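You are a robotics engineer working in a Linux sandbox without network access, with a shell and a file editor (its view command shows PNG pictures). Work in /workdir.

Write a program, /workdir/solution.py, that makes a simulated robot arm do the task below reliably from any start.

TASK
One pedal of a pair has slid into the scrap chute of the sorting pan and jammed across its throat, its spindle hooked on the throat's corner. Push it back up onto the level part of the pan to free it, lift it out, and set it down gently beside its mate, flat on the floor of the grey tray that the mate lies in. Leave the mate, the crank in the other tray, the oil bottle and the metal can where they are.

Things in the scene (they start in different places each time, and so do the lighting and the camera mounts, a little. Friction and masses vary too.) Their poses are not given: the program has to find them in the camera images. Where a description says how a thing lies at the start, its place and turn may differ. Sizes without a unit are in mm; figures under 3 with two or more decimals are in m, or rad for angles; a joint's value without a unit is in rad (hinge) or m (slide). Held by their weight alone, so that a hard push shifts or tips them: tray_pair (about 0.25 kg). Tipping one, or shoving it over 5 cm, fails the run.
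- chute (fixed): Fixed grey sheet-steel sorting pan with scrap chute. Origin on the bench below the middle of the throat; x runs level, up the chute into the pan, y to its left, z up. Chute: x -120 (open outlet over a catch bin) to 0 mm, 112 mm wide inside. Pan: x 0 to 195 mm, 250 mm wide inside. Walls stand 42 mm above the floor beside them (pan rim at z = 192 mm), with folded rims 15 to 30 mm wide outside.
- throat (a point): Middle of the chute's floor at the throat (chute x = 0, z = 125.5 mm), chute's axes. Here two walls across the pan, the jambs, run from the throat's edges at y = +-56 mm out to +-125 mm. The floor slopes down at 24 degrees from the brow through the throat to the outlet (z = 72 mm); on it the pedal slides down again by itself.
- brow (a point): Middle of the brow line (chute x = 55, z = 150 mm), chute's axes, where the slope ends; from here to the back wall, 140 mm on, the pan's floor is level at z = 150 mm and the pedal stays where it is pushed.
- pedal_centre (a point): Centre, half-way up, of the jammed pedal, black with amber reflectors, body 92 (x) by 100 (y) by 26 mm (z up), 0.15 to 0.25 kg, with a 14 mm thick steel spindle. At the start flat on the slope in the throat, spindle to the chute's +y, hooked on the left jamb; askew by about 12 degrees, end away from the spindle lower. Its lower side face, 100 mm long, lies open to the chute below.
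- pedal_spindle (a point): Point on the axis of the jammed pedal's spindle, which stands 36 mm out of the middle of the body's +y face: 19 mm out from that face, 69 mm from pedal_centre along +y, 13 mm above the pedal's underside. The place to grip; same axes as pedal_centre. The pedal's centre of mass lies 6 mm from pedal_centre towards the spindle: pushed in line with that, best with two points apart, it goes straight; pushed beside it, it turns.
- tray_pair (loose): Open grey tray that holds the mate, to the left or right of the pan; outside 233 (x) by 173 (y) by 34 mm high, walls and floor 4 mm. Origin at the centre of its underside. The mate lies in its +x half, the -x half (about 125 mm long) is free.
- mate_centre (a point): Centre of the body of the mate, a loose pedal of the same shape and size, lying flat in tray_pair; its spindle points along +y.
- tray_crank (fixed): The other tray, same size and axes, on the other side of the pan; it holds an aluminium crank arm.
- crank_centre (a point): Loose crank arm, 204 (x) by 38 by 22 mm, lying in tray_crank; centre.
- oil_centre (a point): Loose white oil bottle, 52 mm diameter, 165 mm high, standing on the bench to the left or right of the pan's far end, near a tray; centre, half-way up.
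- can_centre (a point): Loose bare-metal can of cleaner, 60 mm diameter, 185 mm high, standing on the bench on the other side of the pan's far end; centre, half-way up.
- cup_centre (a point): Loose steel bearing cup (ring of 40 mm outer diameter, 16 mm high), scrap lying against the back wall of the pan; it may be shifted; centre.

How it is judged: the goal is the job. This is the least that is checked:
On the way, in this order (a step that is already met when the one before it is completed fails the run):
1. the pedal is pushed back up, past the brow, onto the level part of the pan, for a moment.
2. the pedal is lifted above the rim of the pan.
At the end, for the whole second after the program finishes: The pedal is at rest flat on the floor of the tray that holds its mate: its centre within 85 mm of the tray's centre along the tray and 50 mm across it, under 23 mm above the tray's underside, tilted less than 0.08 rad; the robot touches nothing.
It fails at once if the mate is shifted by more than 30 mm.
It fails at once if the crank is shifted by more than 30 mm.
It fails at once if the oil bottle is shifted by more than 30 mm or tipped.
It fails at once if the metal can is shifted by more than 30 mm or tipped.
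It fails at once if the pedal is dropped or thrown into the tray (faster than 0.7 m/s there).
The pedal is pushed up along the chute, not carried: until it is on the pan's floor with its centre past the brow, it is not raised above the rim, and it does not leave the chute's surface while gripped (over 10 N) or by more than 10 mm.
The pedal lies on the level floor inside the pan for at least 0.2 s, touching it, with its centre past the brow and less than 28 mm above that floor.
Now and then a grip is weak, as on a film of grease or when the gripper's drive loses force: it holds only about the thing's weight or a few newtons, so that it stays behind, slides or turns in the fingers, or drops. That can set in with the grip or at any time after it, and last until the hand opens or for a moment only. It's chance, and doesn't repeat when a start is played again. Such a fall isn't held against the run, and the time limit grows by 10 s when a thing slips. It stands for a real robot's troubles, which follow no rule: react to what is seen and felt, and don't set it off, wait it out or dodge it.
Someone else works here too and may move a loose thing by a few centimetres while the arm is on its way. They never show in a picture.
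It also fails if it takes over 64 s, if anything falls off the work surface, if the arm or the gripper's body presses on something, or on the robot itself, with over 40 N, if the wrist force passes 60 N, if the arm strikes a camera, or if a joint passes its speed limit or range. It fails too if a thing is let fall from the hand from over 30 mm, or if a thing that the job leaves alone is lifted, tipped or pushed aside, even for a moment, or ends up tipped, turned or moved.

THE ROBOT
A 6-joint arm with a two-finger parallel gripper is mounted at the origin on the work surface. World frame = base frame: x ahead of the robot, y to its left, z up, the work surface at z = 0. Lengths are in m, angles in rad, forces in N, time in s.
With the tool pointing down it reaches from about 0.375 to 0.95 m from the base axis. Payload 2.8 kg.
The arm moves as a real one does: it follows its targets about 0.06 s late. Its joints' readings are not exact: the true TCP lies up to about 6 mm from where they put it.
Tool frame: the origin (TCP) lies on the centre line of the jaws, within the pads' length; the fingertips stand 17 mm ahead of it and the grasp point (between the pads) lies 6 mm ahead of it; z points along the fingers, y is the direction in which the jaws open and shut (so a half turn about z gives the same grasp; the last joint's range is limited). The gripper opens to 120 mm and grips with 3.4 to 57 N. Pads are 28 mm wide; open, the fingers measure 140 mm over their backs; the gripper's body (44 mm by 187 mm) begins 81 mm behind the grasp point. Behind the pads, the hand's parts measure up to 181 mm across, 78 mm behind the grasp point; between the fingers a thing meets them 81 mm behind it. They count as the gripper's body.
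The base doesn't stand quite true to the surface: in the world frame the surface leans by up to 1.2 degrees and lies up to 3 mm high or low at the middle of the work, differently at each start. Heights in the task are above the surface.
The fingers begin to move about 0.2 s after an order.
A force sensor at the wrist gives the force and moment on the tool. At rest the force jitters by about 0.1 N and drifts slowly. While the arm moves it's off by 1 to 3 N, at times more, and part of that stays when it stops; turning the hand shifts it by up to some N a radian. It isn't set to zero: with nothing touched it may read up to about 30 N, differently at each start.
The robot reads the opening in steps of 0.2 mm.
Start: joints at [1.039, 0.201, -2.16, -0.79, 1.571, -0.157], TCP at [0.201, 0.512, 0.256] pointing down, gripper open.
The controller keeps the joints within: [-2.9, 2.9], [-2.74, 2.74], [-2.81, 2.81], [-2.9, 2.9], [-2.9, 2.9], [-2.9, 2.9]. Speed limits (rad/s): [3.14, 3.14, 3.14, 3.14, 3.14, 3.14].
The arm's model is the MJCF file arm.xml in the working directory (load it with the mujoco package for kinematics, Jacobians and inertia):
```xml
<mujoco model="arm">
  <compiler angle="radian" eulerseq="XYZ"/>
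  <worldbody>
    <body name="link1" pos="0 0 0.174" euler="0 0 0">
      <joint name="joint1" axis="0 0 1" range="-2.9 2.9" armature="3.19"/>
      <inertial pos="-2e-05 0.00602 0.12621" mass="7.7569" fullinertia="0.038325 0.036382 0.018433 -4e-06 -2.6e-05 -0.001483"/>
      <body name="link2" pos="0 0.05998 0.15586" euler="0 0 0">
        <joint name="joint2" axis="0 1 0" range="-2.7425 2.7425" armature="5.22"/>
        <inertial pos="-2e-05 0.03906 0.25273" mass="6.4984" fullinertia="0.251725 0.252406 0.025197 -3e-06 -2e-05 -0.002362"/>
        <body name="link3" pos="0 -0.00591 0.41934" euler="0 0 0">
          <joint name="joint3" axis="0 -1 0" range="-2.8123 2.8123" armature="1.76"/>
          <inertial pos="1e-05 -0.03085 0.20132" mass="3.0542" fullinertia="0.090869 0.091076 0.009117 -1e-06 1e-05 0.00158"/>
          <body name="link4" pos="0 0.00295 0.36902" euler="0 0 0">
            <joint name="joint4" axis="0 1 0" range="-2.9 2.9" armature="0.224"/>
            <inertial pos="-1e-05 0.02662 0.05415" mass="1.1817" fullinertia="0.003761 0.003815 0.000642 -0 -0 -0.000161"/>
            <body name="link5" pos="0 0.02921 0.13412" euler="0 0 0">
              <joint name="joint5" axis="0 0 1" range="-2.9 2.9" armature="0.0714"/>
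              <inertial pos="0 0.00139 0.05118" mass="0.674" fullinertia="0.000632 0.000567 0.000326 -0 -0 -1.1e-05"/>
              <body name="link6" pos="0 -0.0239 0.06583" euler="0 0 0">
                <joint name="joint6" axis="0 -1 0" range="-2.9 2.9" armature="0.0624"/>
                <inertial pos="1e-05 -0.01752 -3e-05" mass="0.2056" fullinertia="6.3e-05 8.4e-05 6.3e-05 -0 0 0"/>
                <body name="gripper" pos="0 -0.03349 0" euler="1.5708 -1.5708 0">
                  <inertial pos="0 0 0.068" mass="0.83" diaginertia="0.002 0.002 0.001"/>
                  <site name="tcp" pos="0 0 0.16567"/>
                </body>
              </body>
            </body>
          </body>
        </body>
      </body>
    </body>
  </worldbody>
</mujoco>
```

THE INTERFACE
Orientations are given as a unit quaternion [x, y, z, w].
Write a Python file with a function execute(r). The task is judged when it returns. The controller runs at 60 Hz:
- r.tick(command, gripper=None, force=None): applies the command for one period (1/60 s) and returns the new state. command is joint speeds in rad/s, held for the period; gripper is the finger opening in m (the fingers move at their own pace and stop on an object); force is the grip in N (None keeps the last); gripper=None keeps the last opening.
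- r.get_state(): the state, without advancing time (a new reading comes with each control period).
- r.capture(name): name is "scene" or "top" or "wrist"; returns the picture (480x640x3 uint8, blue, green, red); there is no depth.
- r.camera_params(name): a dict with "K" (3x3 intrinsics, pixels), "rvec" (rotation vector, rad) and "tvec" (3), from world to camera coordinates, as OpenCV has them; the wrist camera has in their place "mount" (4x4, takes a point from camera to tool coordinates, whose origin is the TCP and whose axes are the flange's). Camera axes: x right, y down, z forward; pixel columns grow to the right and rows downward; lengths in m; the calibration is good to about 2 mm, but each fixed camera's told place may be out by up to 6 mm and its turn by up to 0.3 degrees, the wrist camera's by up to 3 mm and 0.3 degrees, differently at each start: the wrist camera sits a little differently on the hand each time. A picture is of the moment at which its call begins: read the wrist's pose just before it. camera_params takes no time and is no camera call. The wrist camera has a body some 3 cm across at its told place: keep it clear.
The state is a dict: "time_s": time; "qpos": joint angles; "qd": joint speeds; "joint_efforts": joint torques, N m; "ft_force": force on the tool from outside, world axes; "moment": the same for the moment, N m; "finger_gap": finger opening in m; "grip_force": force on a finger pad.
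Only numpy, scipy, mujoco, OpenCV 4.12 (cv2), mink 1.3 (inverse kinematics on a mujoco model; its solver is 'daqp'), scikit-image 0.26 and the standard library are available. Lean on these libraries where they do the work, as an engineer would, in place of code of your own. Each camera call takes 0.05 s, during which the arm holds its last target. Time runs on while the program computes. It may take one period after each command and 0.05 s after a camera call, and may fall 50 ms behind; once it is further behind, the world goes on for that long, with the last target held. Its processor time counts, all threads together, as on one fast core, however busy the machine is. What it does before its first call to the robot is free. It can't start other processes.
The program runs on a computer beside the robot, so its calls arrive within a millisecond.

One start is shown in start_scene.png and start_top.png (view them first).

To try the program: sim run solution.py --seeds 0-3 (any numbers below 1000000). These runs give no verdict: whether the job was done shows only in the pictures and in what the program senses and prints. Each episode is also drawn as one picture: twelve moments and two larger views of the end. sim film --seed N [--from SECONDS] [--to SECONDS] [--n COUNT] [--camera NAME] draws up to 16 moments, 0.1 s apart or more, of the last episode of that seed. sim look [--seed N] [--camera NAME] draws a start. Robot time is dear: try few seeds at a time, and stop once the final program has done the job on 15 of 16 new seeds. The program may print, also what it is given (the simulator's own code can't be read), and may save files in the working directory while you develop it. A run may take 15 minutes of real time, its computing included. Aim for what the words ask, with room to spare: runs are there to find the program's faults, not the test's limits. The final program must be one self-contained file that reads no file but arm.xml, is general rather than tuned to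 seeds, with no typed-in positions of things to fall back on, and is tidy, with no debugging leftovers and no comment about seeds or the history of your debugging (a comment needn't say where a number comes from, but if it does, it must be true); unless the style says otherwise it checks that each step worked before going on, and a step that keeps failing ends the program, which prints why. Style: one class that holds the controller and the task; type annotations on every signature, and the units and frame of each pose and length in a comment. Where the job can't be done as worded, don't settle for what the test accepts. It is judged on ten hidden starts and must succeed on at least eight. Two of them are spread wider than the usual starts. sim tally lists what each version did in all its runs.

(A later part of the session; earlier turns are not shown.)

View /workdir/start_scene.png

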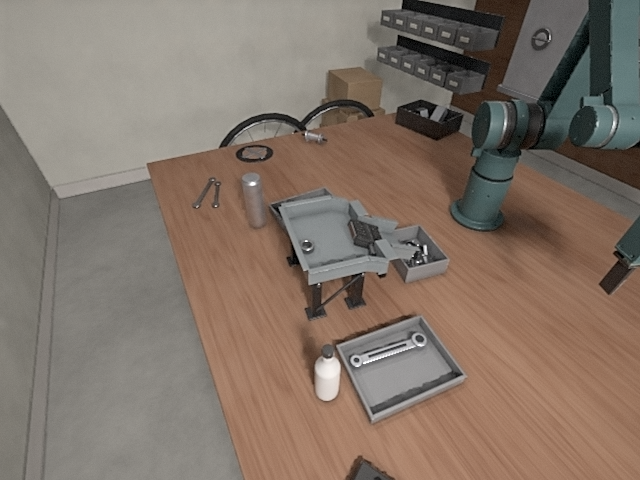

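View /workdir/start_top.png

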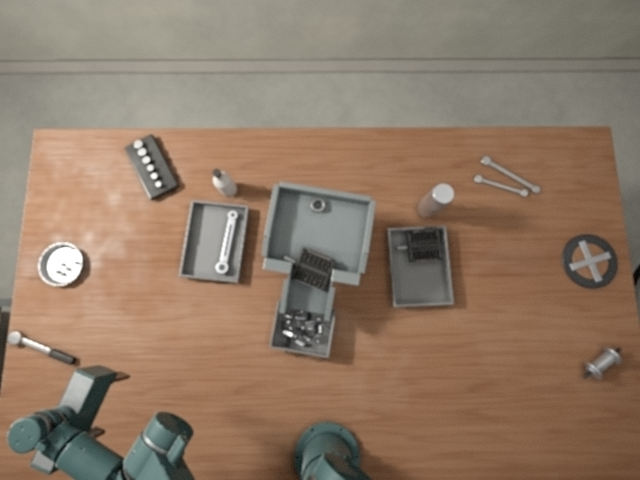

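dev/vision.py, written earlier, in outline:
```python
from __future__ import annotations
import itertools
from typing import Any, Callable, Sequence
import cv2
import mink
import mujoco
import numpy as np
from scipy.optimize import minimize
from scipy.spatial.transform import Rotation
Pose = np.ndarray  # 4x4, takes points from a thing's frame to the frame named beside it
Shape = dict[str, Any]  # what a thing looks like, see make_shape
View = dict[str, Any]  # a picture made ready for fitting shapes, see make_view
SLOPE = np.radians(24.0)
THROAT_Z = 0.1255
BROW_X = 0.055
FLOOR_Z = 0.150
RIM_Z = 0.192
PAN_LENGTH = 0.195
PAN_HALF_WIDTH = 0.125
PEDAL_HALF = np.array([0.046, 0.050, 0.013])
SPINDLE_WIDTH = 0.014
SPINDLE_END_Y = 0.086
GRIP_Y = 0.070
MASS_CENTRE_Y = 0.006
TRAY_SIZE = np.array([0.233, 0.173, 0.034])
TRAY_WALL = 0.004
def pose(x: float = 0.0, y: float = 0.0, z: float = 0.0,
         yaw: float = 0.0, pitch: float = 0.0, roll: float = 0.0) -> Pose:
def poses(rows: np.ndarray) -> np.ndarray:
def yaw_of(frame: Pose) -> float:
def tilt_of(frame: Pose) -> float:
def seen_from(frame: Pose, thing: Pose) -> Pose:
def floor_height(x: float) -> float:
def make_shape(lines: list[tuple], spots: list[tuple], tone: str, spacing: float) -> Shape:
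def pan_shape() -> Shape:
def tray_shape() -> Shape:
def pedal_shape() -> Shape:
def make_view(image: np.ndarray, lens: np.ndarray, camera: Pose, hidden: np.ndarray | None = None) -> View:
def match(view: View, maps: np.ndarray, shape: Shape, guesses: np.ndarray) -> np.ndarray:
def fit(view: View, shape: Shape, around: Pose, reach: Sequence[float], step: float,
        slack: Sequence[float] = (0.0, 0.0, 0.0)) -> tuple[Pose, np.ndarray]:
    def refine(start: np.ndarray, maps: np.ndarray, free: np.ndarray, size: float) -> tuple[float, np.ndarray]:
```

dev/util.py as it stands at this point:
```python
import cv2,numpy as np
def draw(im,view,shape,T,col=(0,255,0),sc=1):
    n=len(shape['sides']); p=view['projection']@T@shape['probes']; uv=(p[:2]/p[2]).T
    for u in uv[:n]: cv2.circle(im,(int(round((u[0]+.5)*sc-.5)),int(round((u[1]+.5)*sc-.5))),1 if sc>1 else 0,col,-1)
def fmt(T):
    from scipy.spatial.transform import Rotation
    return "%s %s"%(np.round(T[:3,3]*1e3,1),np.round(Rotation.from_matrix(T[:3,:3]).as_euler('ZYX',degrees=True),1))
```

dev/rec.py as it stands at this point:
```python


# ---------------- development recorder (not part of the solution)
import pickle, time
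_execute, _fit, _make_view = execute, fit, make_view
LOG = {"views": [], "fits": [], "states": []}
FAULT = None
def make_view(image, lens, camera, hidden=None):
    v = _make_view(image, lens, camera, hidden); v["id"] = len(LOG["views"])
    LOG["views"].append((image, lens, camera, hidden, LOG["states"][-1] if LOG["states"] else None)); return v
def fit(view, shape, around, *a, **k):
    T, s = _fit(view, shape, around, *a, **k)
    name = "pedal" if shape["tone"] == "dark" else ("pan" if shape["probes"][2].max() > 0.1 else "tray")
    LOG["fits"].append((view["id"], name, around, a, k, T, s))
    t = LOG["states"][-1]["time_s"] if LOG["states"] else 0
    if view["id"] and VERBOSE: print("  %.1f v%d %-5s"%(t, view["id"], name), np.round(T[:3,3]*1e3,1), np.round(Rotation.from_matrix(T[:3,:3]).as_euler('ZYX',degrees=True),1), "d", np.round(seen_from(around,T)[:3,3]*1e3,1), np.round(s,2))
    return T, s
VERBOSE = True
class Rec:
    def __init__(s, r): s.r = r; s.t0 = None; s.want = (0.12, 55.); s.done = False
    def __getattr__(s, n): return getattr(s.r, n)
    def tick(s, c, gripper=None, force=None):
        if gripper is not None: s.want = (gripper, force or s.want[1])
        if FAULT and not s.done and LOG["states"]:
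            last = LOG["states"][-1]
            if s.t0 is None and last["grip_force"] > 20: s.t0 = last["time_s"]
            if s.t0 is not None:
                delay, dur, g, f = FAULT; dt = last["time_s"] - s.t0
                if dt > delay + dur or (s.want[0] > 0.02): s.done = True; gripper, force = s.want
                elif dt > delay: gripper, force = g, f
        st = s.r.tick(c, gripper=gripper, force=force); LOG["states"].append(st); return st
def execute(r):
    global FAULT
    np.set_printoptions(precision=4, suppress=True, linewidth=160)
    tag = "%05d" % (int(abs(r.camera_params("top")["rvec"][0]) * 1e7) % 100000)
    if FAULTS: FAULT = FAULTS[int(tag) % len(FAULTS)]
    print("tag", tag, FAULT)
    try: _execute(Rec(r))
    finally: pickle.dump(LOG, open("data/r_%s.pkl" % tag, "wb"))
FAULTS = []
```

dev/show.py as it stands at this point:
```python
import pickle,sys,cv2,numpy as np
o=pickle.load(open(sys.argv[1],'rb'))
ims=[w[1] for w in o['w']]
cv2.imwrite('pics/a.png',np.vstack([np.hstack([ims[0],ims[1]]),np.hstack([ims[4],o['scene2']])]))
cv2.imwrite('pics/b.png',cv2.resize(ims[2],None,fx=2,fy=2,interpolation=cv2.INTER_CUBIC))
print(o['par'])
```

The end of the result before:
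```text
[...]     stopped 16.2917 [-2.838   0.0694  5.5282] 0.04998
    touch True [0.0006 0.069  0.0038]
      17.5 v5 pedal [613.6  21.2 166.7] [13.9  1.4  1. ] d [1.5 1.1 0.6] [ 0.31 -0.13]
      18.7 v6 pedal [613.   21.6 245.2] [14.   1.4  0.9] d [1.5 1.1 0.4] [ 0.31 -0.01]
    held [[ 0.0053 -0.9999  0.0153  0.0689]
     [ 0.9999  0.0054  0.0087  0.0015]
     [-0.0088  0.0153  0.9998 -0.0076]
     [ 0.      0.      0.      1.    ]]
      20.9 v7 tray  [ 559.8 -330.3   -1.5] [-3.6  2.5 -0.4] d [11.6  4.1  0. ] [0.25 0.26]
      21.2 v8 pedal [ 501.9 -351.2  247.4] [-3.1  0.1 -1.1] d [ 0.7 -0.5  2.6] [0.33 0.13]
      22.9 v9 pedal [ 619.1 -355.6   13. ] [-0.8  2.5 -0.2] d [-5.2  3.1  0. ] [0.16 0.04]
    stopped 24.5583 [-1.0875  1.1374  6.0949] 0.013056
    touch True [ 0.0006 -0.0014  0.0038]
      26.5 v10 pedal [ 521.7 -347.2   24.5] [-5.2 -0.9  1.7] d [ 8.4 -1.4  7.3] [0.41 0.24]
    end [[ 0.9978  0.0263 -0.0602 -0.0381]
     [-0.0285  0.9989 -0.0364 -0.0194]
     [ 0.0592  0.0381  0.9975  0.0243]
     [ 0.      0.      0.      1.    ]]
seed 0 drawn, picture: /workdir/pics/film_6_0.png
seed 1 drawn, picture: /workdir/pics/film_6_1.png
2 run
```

```bash
cd /workdir; cat > dev/sheet.py <<'E'
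import sys,pickle; sys.path.insert(0,'dev')
from vision import *; from util import *
L=pickle.load(open('data/r_%s.pkl'%sys.argv[1],'rb')); S={'pan':pan_shape(),'tray':tray_shape(),'pedal':pedal_shape()}
ids=[int(a) for a in sys.argv[2:]] or range(len(L['views'])); ims=[]
for i in ids:
    im,K,C,h,st=L['views'][i]; v=make_view(im,K,C,h); b=im.copy()
    if h is not None: cv2.drawContours(b,cv2.findContours(h.astype('u1'),1,1)[0],-1,(0,0,255))
    for f in L['fits']:
        if f[0]==i: draw(b,v,S[f[1]],f[5])
    cv2.putText(b,"%d t=%.1f"%(i,st['time_s'] if st else 0),(5,20),0,.7,(0,255,255),2); ims.append(b)
while len(ims)%3: ims.append(0*ims[0])
cv2.imwrite('pics/a.png',np.vstack([np.hstack(ims[i:i+3]) for i in range(0,len(ims),3)]))
E
python dev/sheet.py 70864 1 2 3 4 5 6 7 9 10; cp pics/a.png pics/b.png; python dev/sheet.py 72737 1 2 3 4 5 6 7 9 10
```

View /workdir/pics/a.png

View /workdir/pics/b.png

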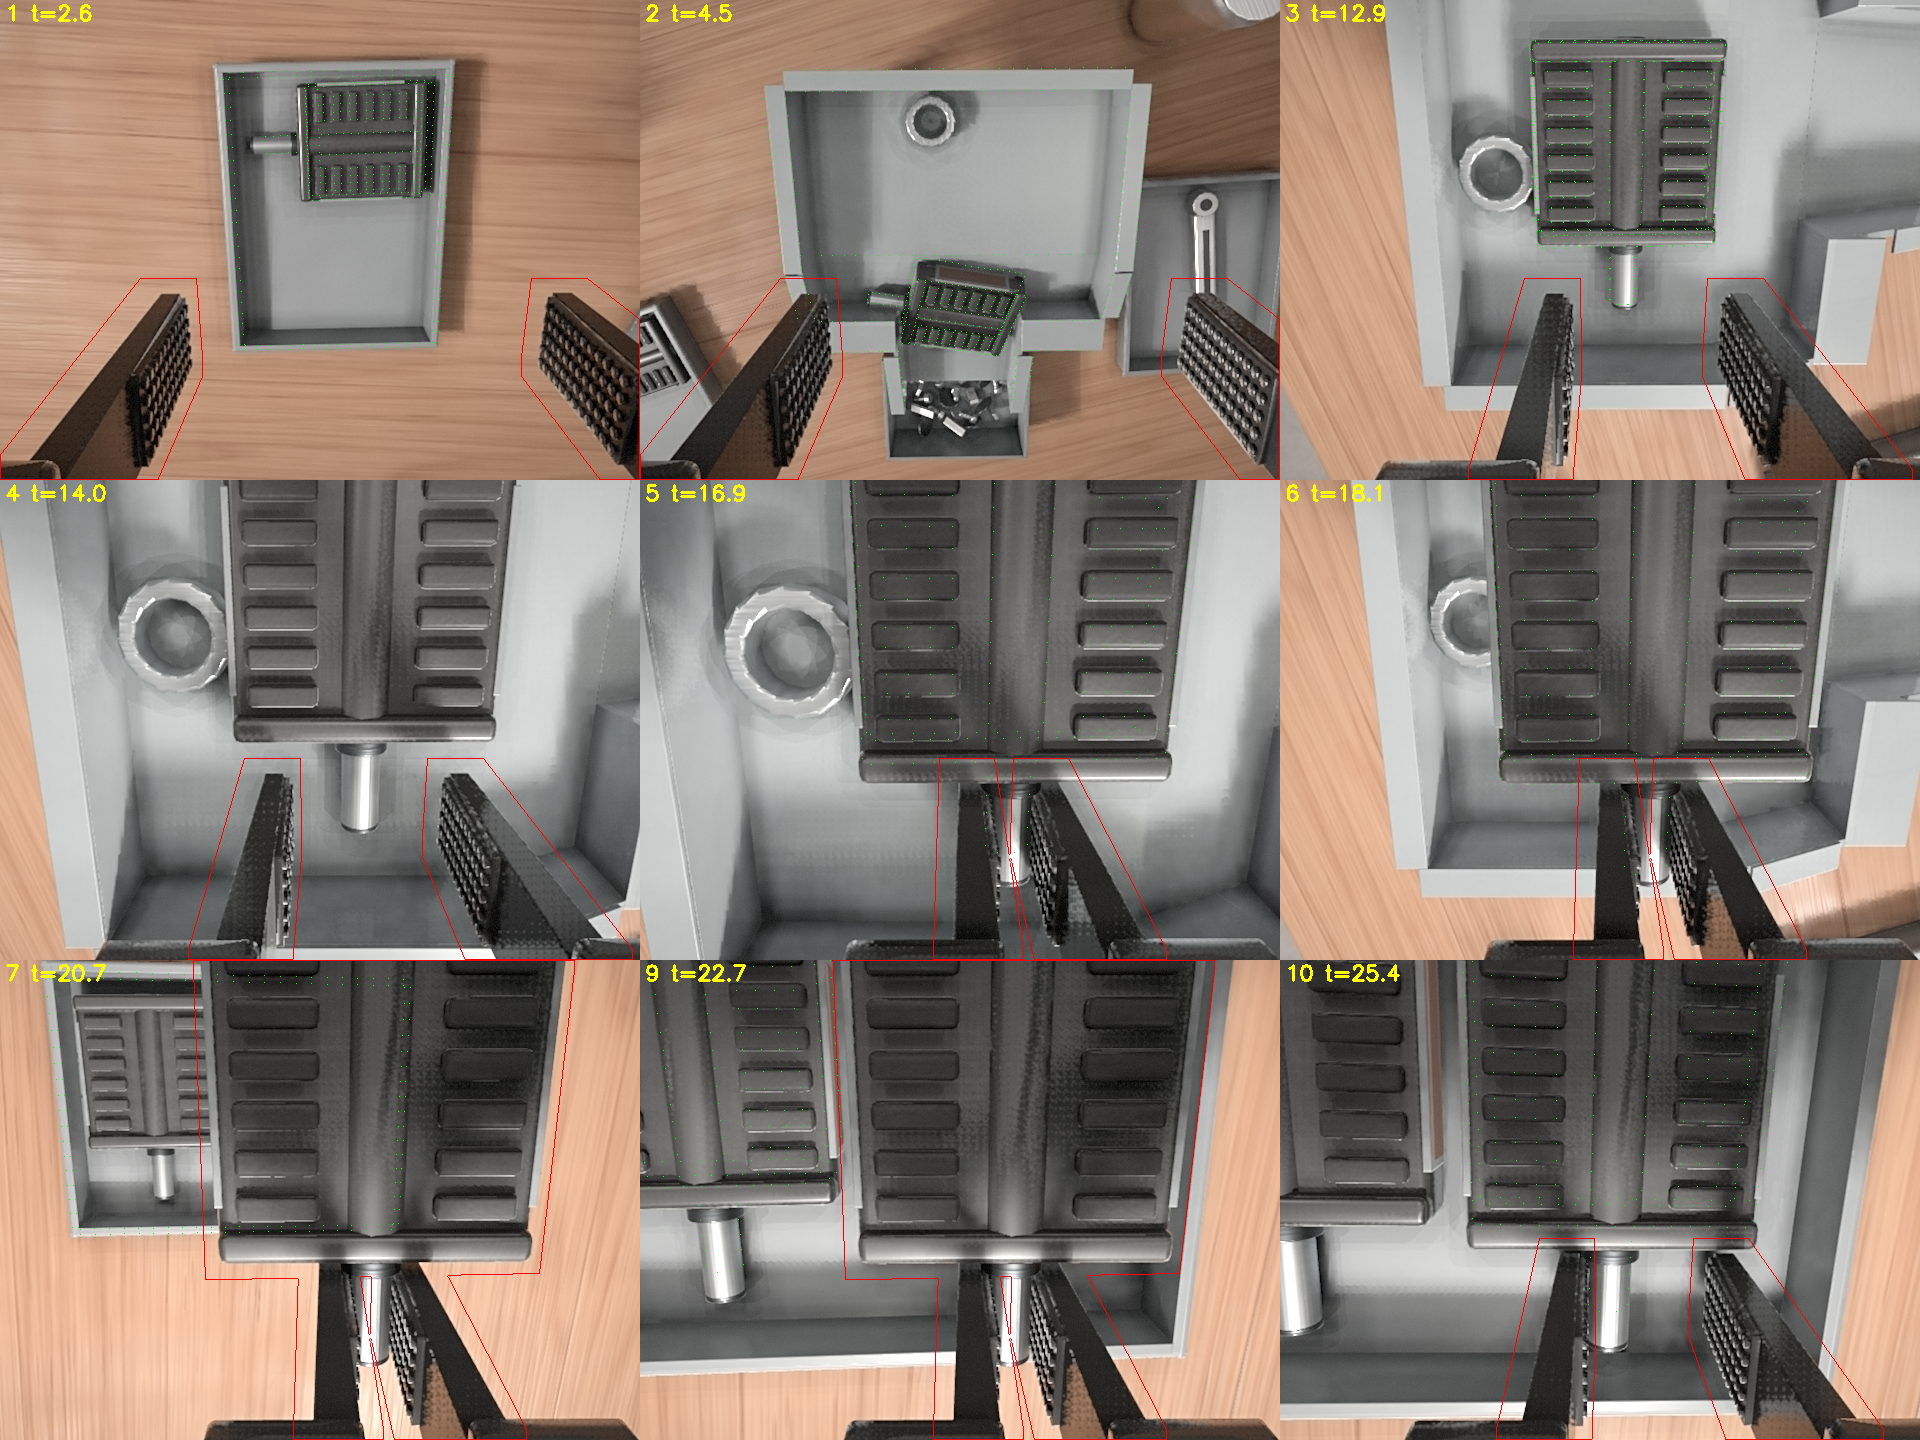

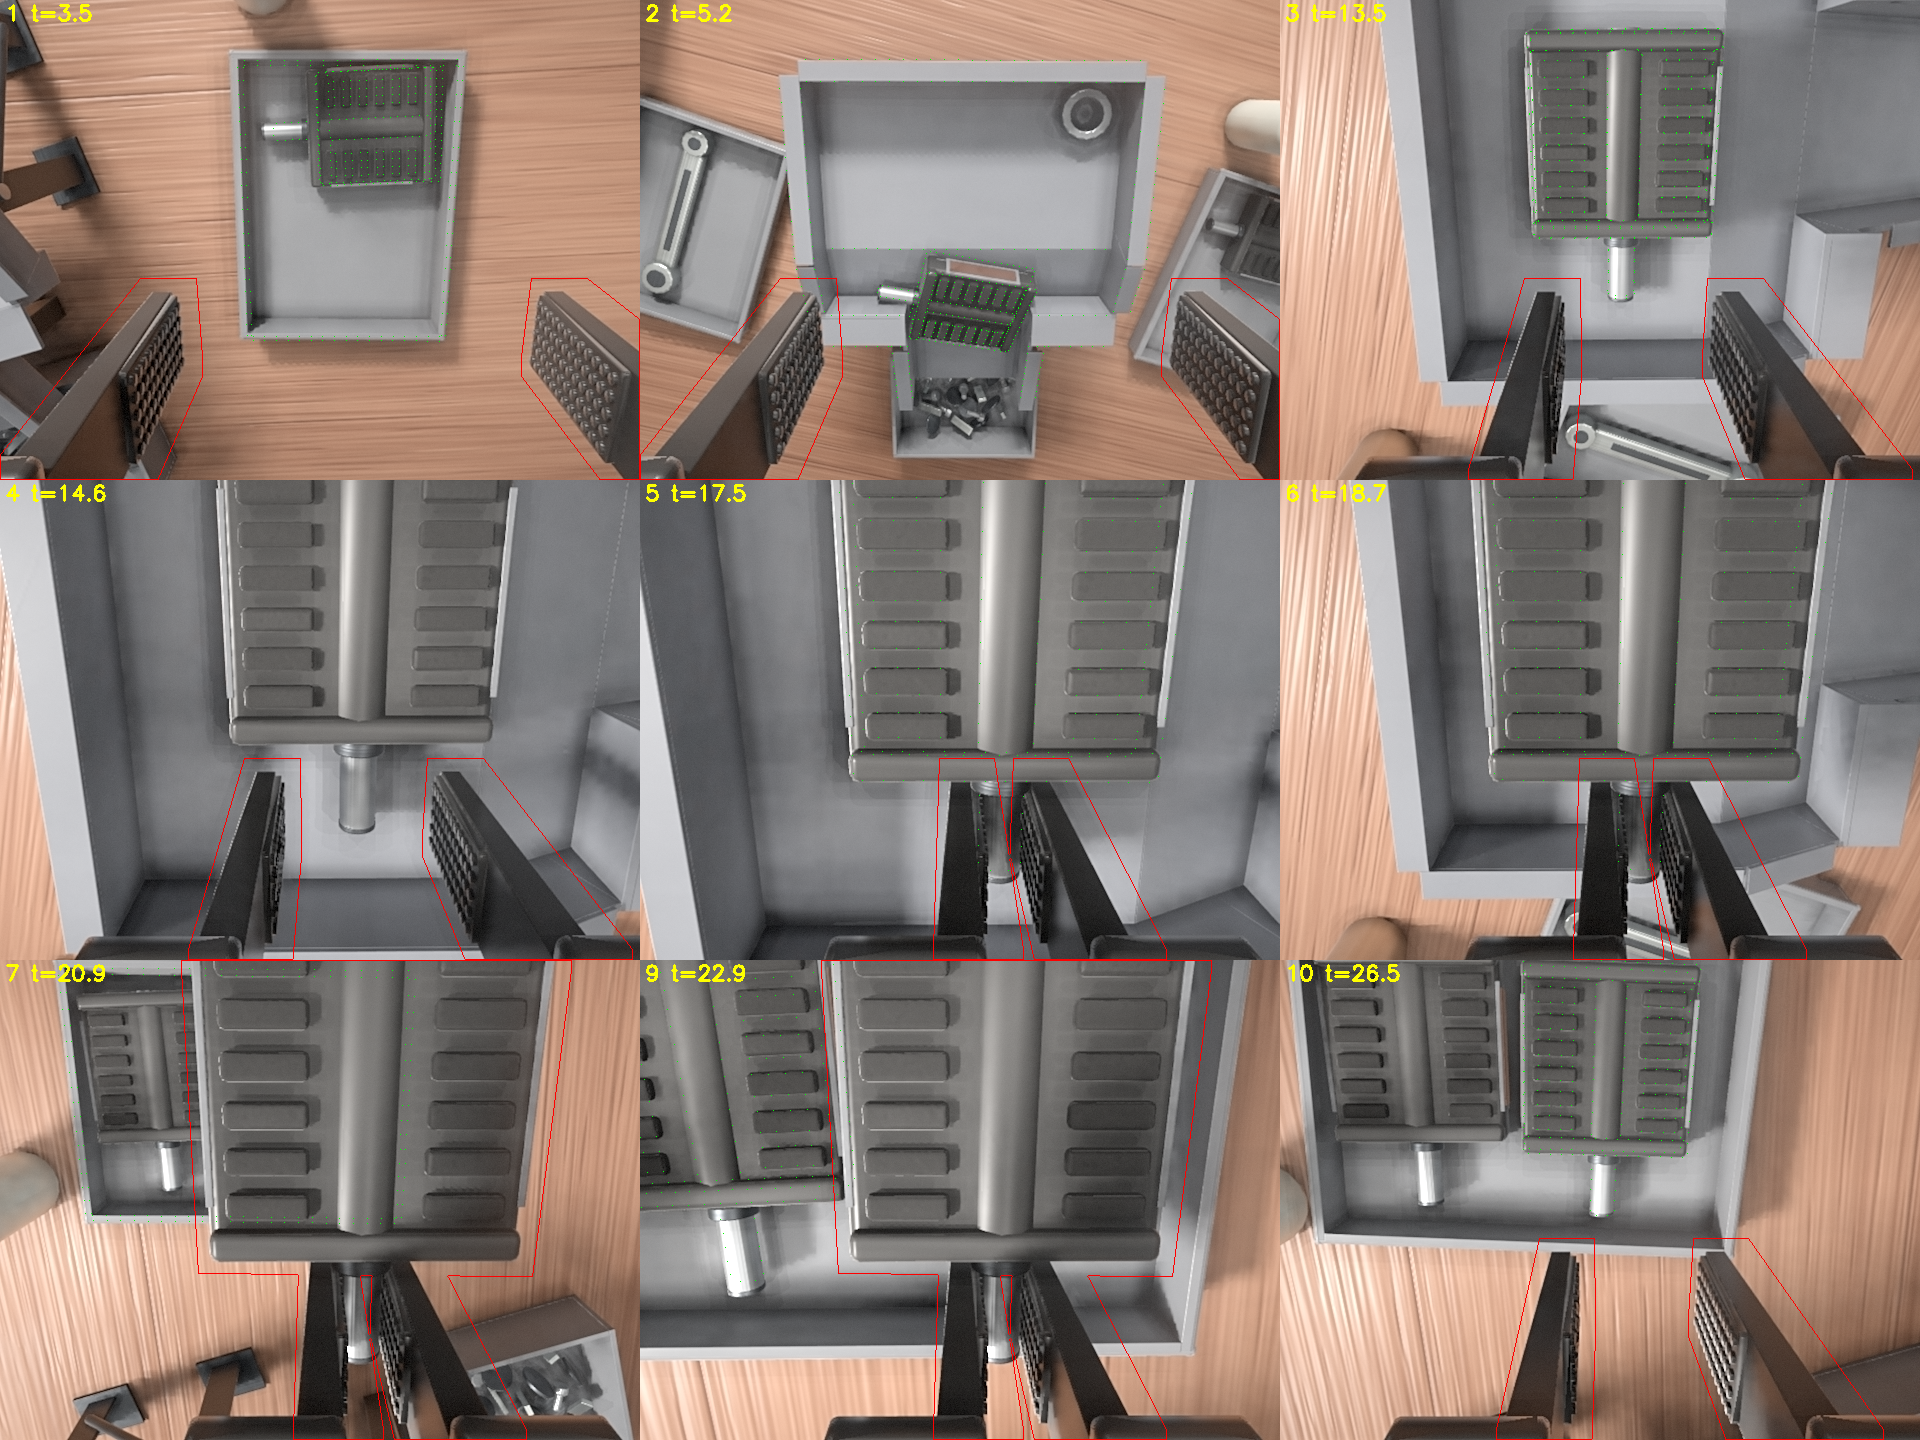

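```bash
cd /workdir; cat > dev/rect2.py <<'E'
import sys,pickle; sys.path.insert(0,'dev')
from vision import *; from util import *
def rect(L,i,T,xr,yr,res,g,gain=1):
    im,K,C,h,st=L['views'][i]; A=np.linalg.inv(C)@T
    X,Y=np.meshgrid(np.arange(xr[1],xr[0],-res),np.arange(yr[1],yr[0],-res),indexing='ij')
    P=np.stack([X,Y,0*X],-1)@A[:3,:3].T+A[:3,3]; uv=P@K.T; uv=(uv[...,:2]/uv[...,2:]).astype('f4')
    im=cv2.convertScaleAbs(cv2.remap(im,uv[...,0],uv[...,1],cv2.INTER_CUBIC),alpha=gain)
    for x in np.arange(np.ceil(xr[0]/g)*g,xr[1],g):
        v=int(round((xr[1]-x)/res)); cv2.putText(im,"%d"%round(x*1e3),(0,v),0,.4,(0,255,255))
        for y in np.arange(np.ceil(yr[0]/g)*g,yr[1],g):
            u=int(round((yr[1]-y)/res)); cv2.circle(im,(u,v),1,(0,0,255),-1); cv2.putText(im,"%d"%round(y*1e3),(u,10),0,.4,(0,255,255))
    return im
if __name__=="__main__":
  A,B=[pickle.load(open('data/r_%s.pkl'%t,'rb')) for t in ('70864','72737')]
  g=lambda L,i,n:[f[5] for f in L['fits'] if f[0]==i and f[1]==n][0]
  cv2.imwrite('pics/a.png',np.hstack([rect(L,i,g(L,j,'pedal')@pose(z=.012),(-.06,.06),(-.06,.09),.0002,.01,1.6) for L,i,j in((A,3,3),(B,3,3))]))
  cv2.imwrite('pics/b.png',np.hstack([rect(L,i,g(L,i,'tray')@pose(z=.034),(-.13,.13),(-.1,.1),.0004,.02) for L,i in((A,1),(A,7),(B,1),(B,7))]))
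E
python dev/rect2.py
```

View /workdir/pics/a.png

View /workdir/pics/b.png

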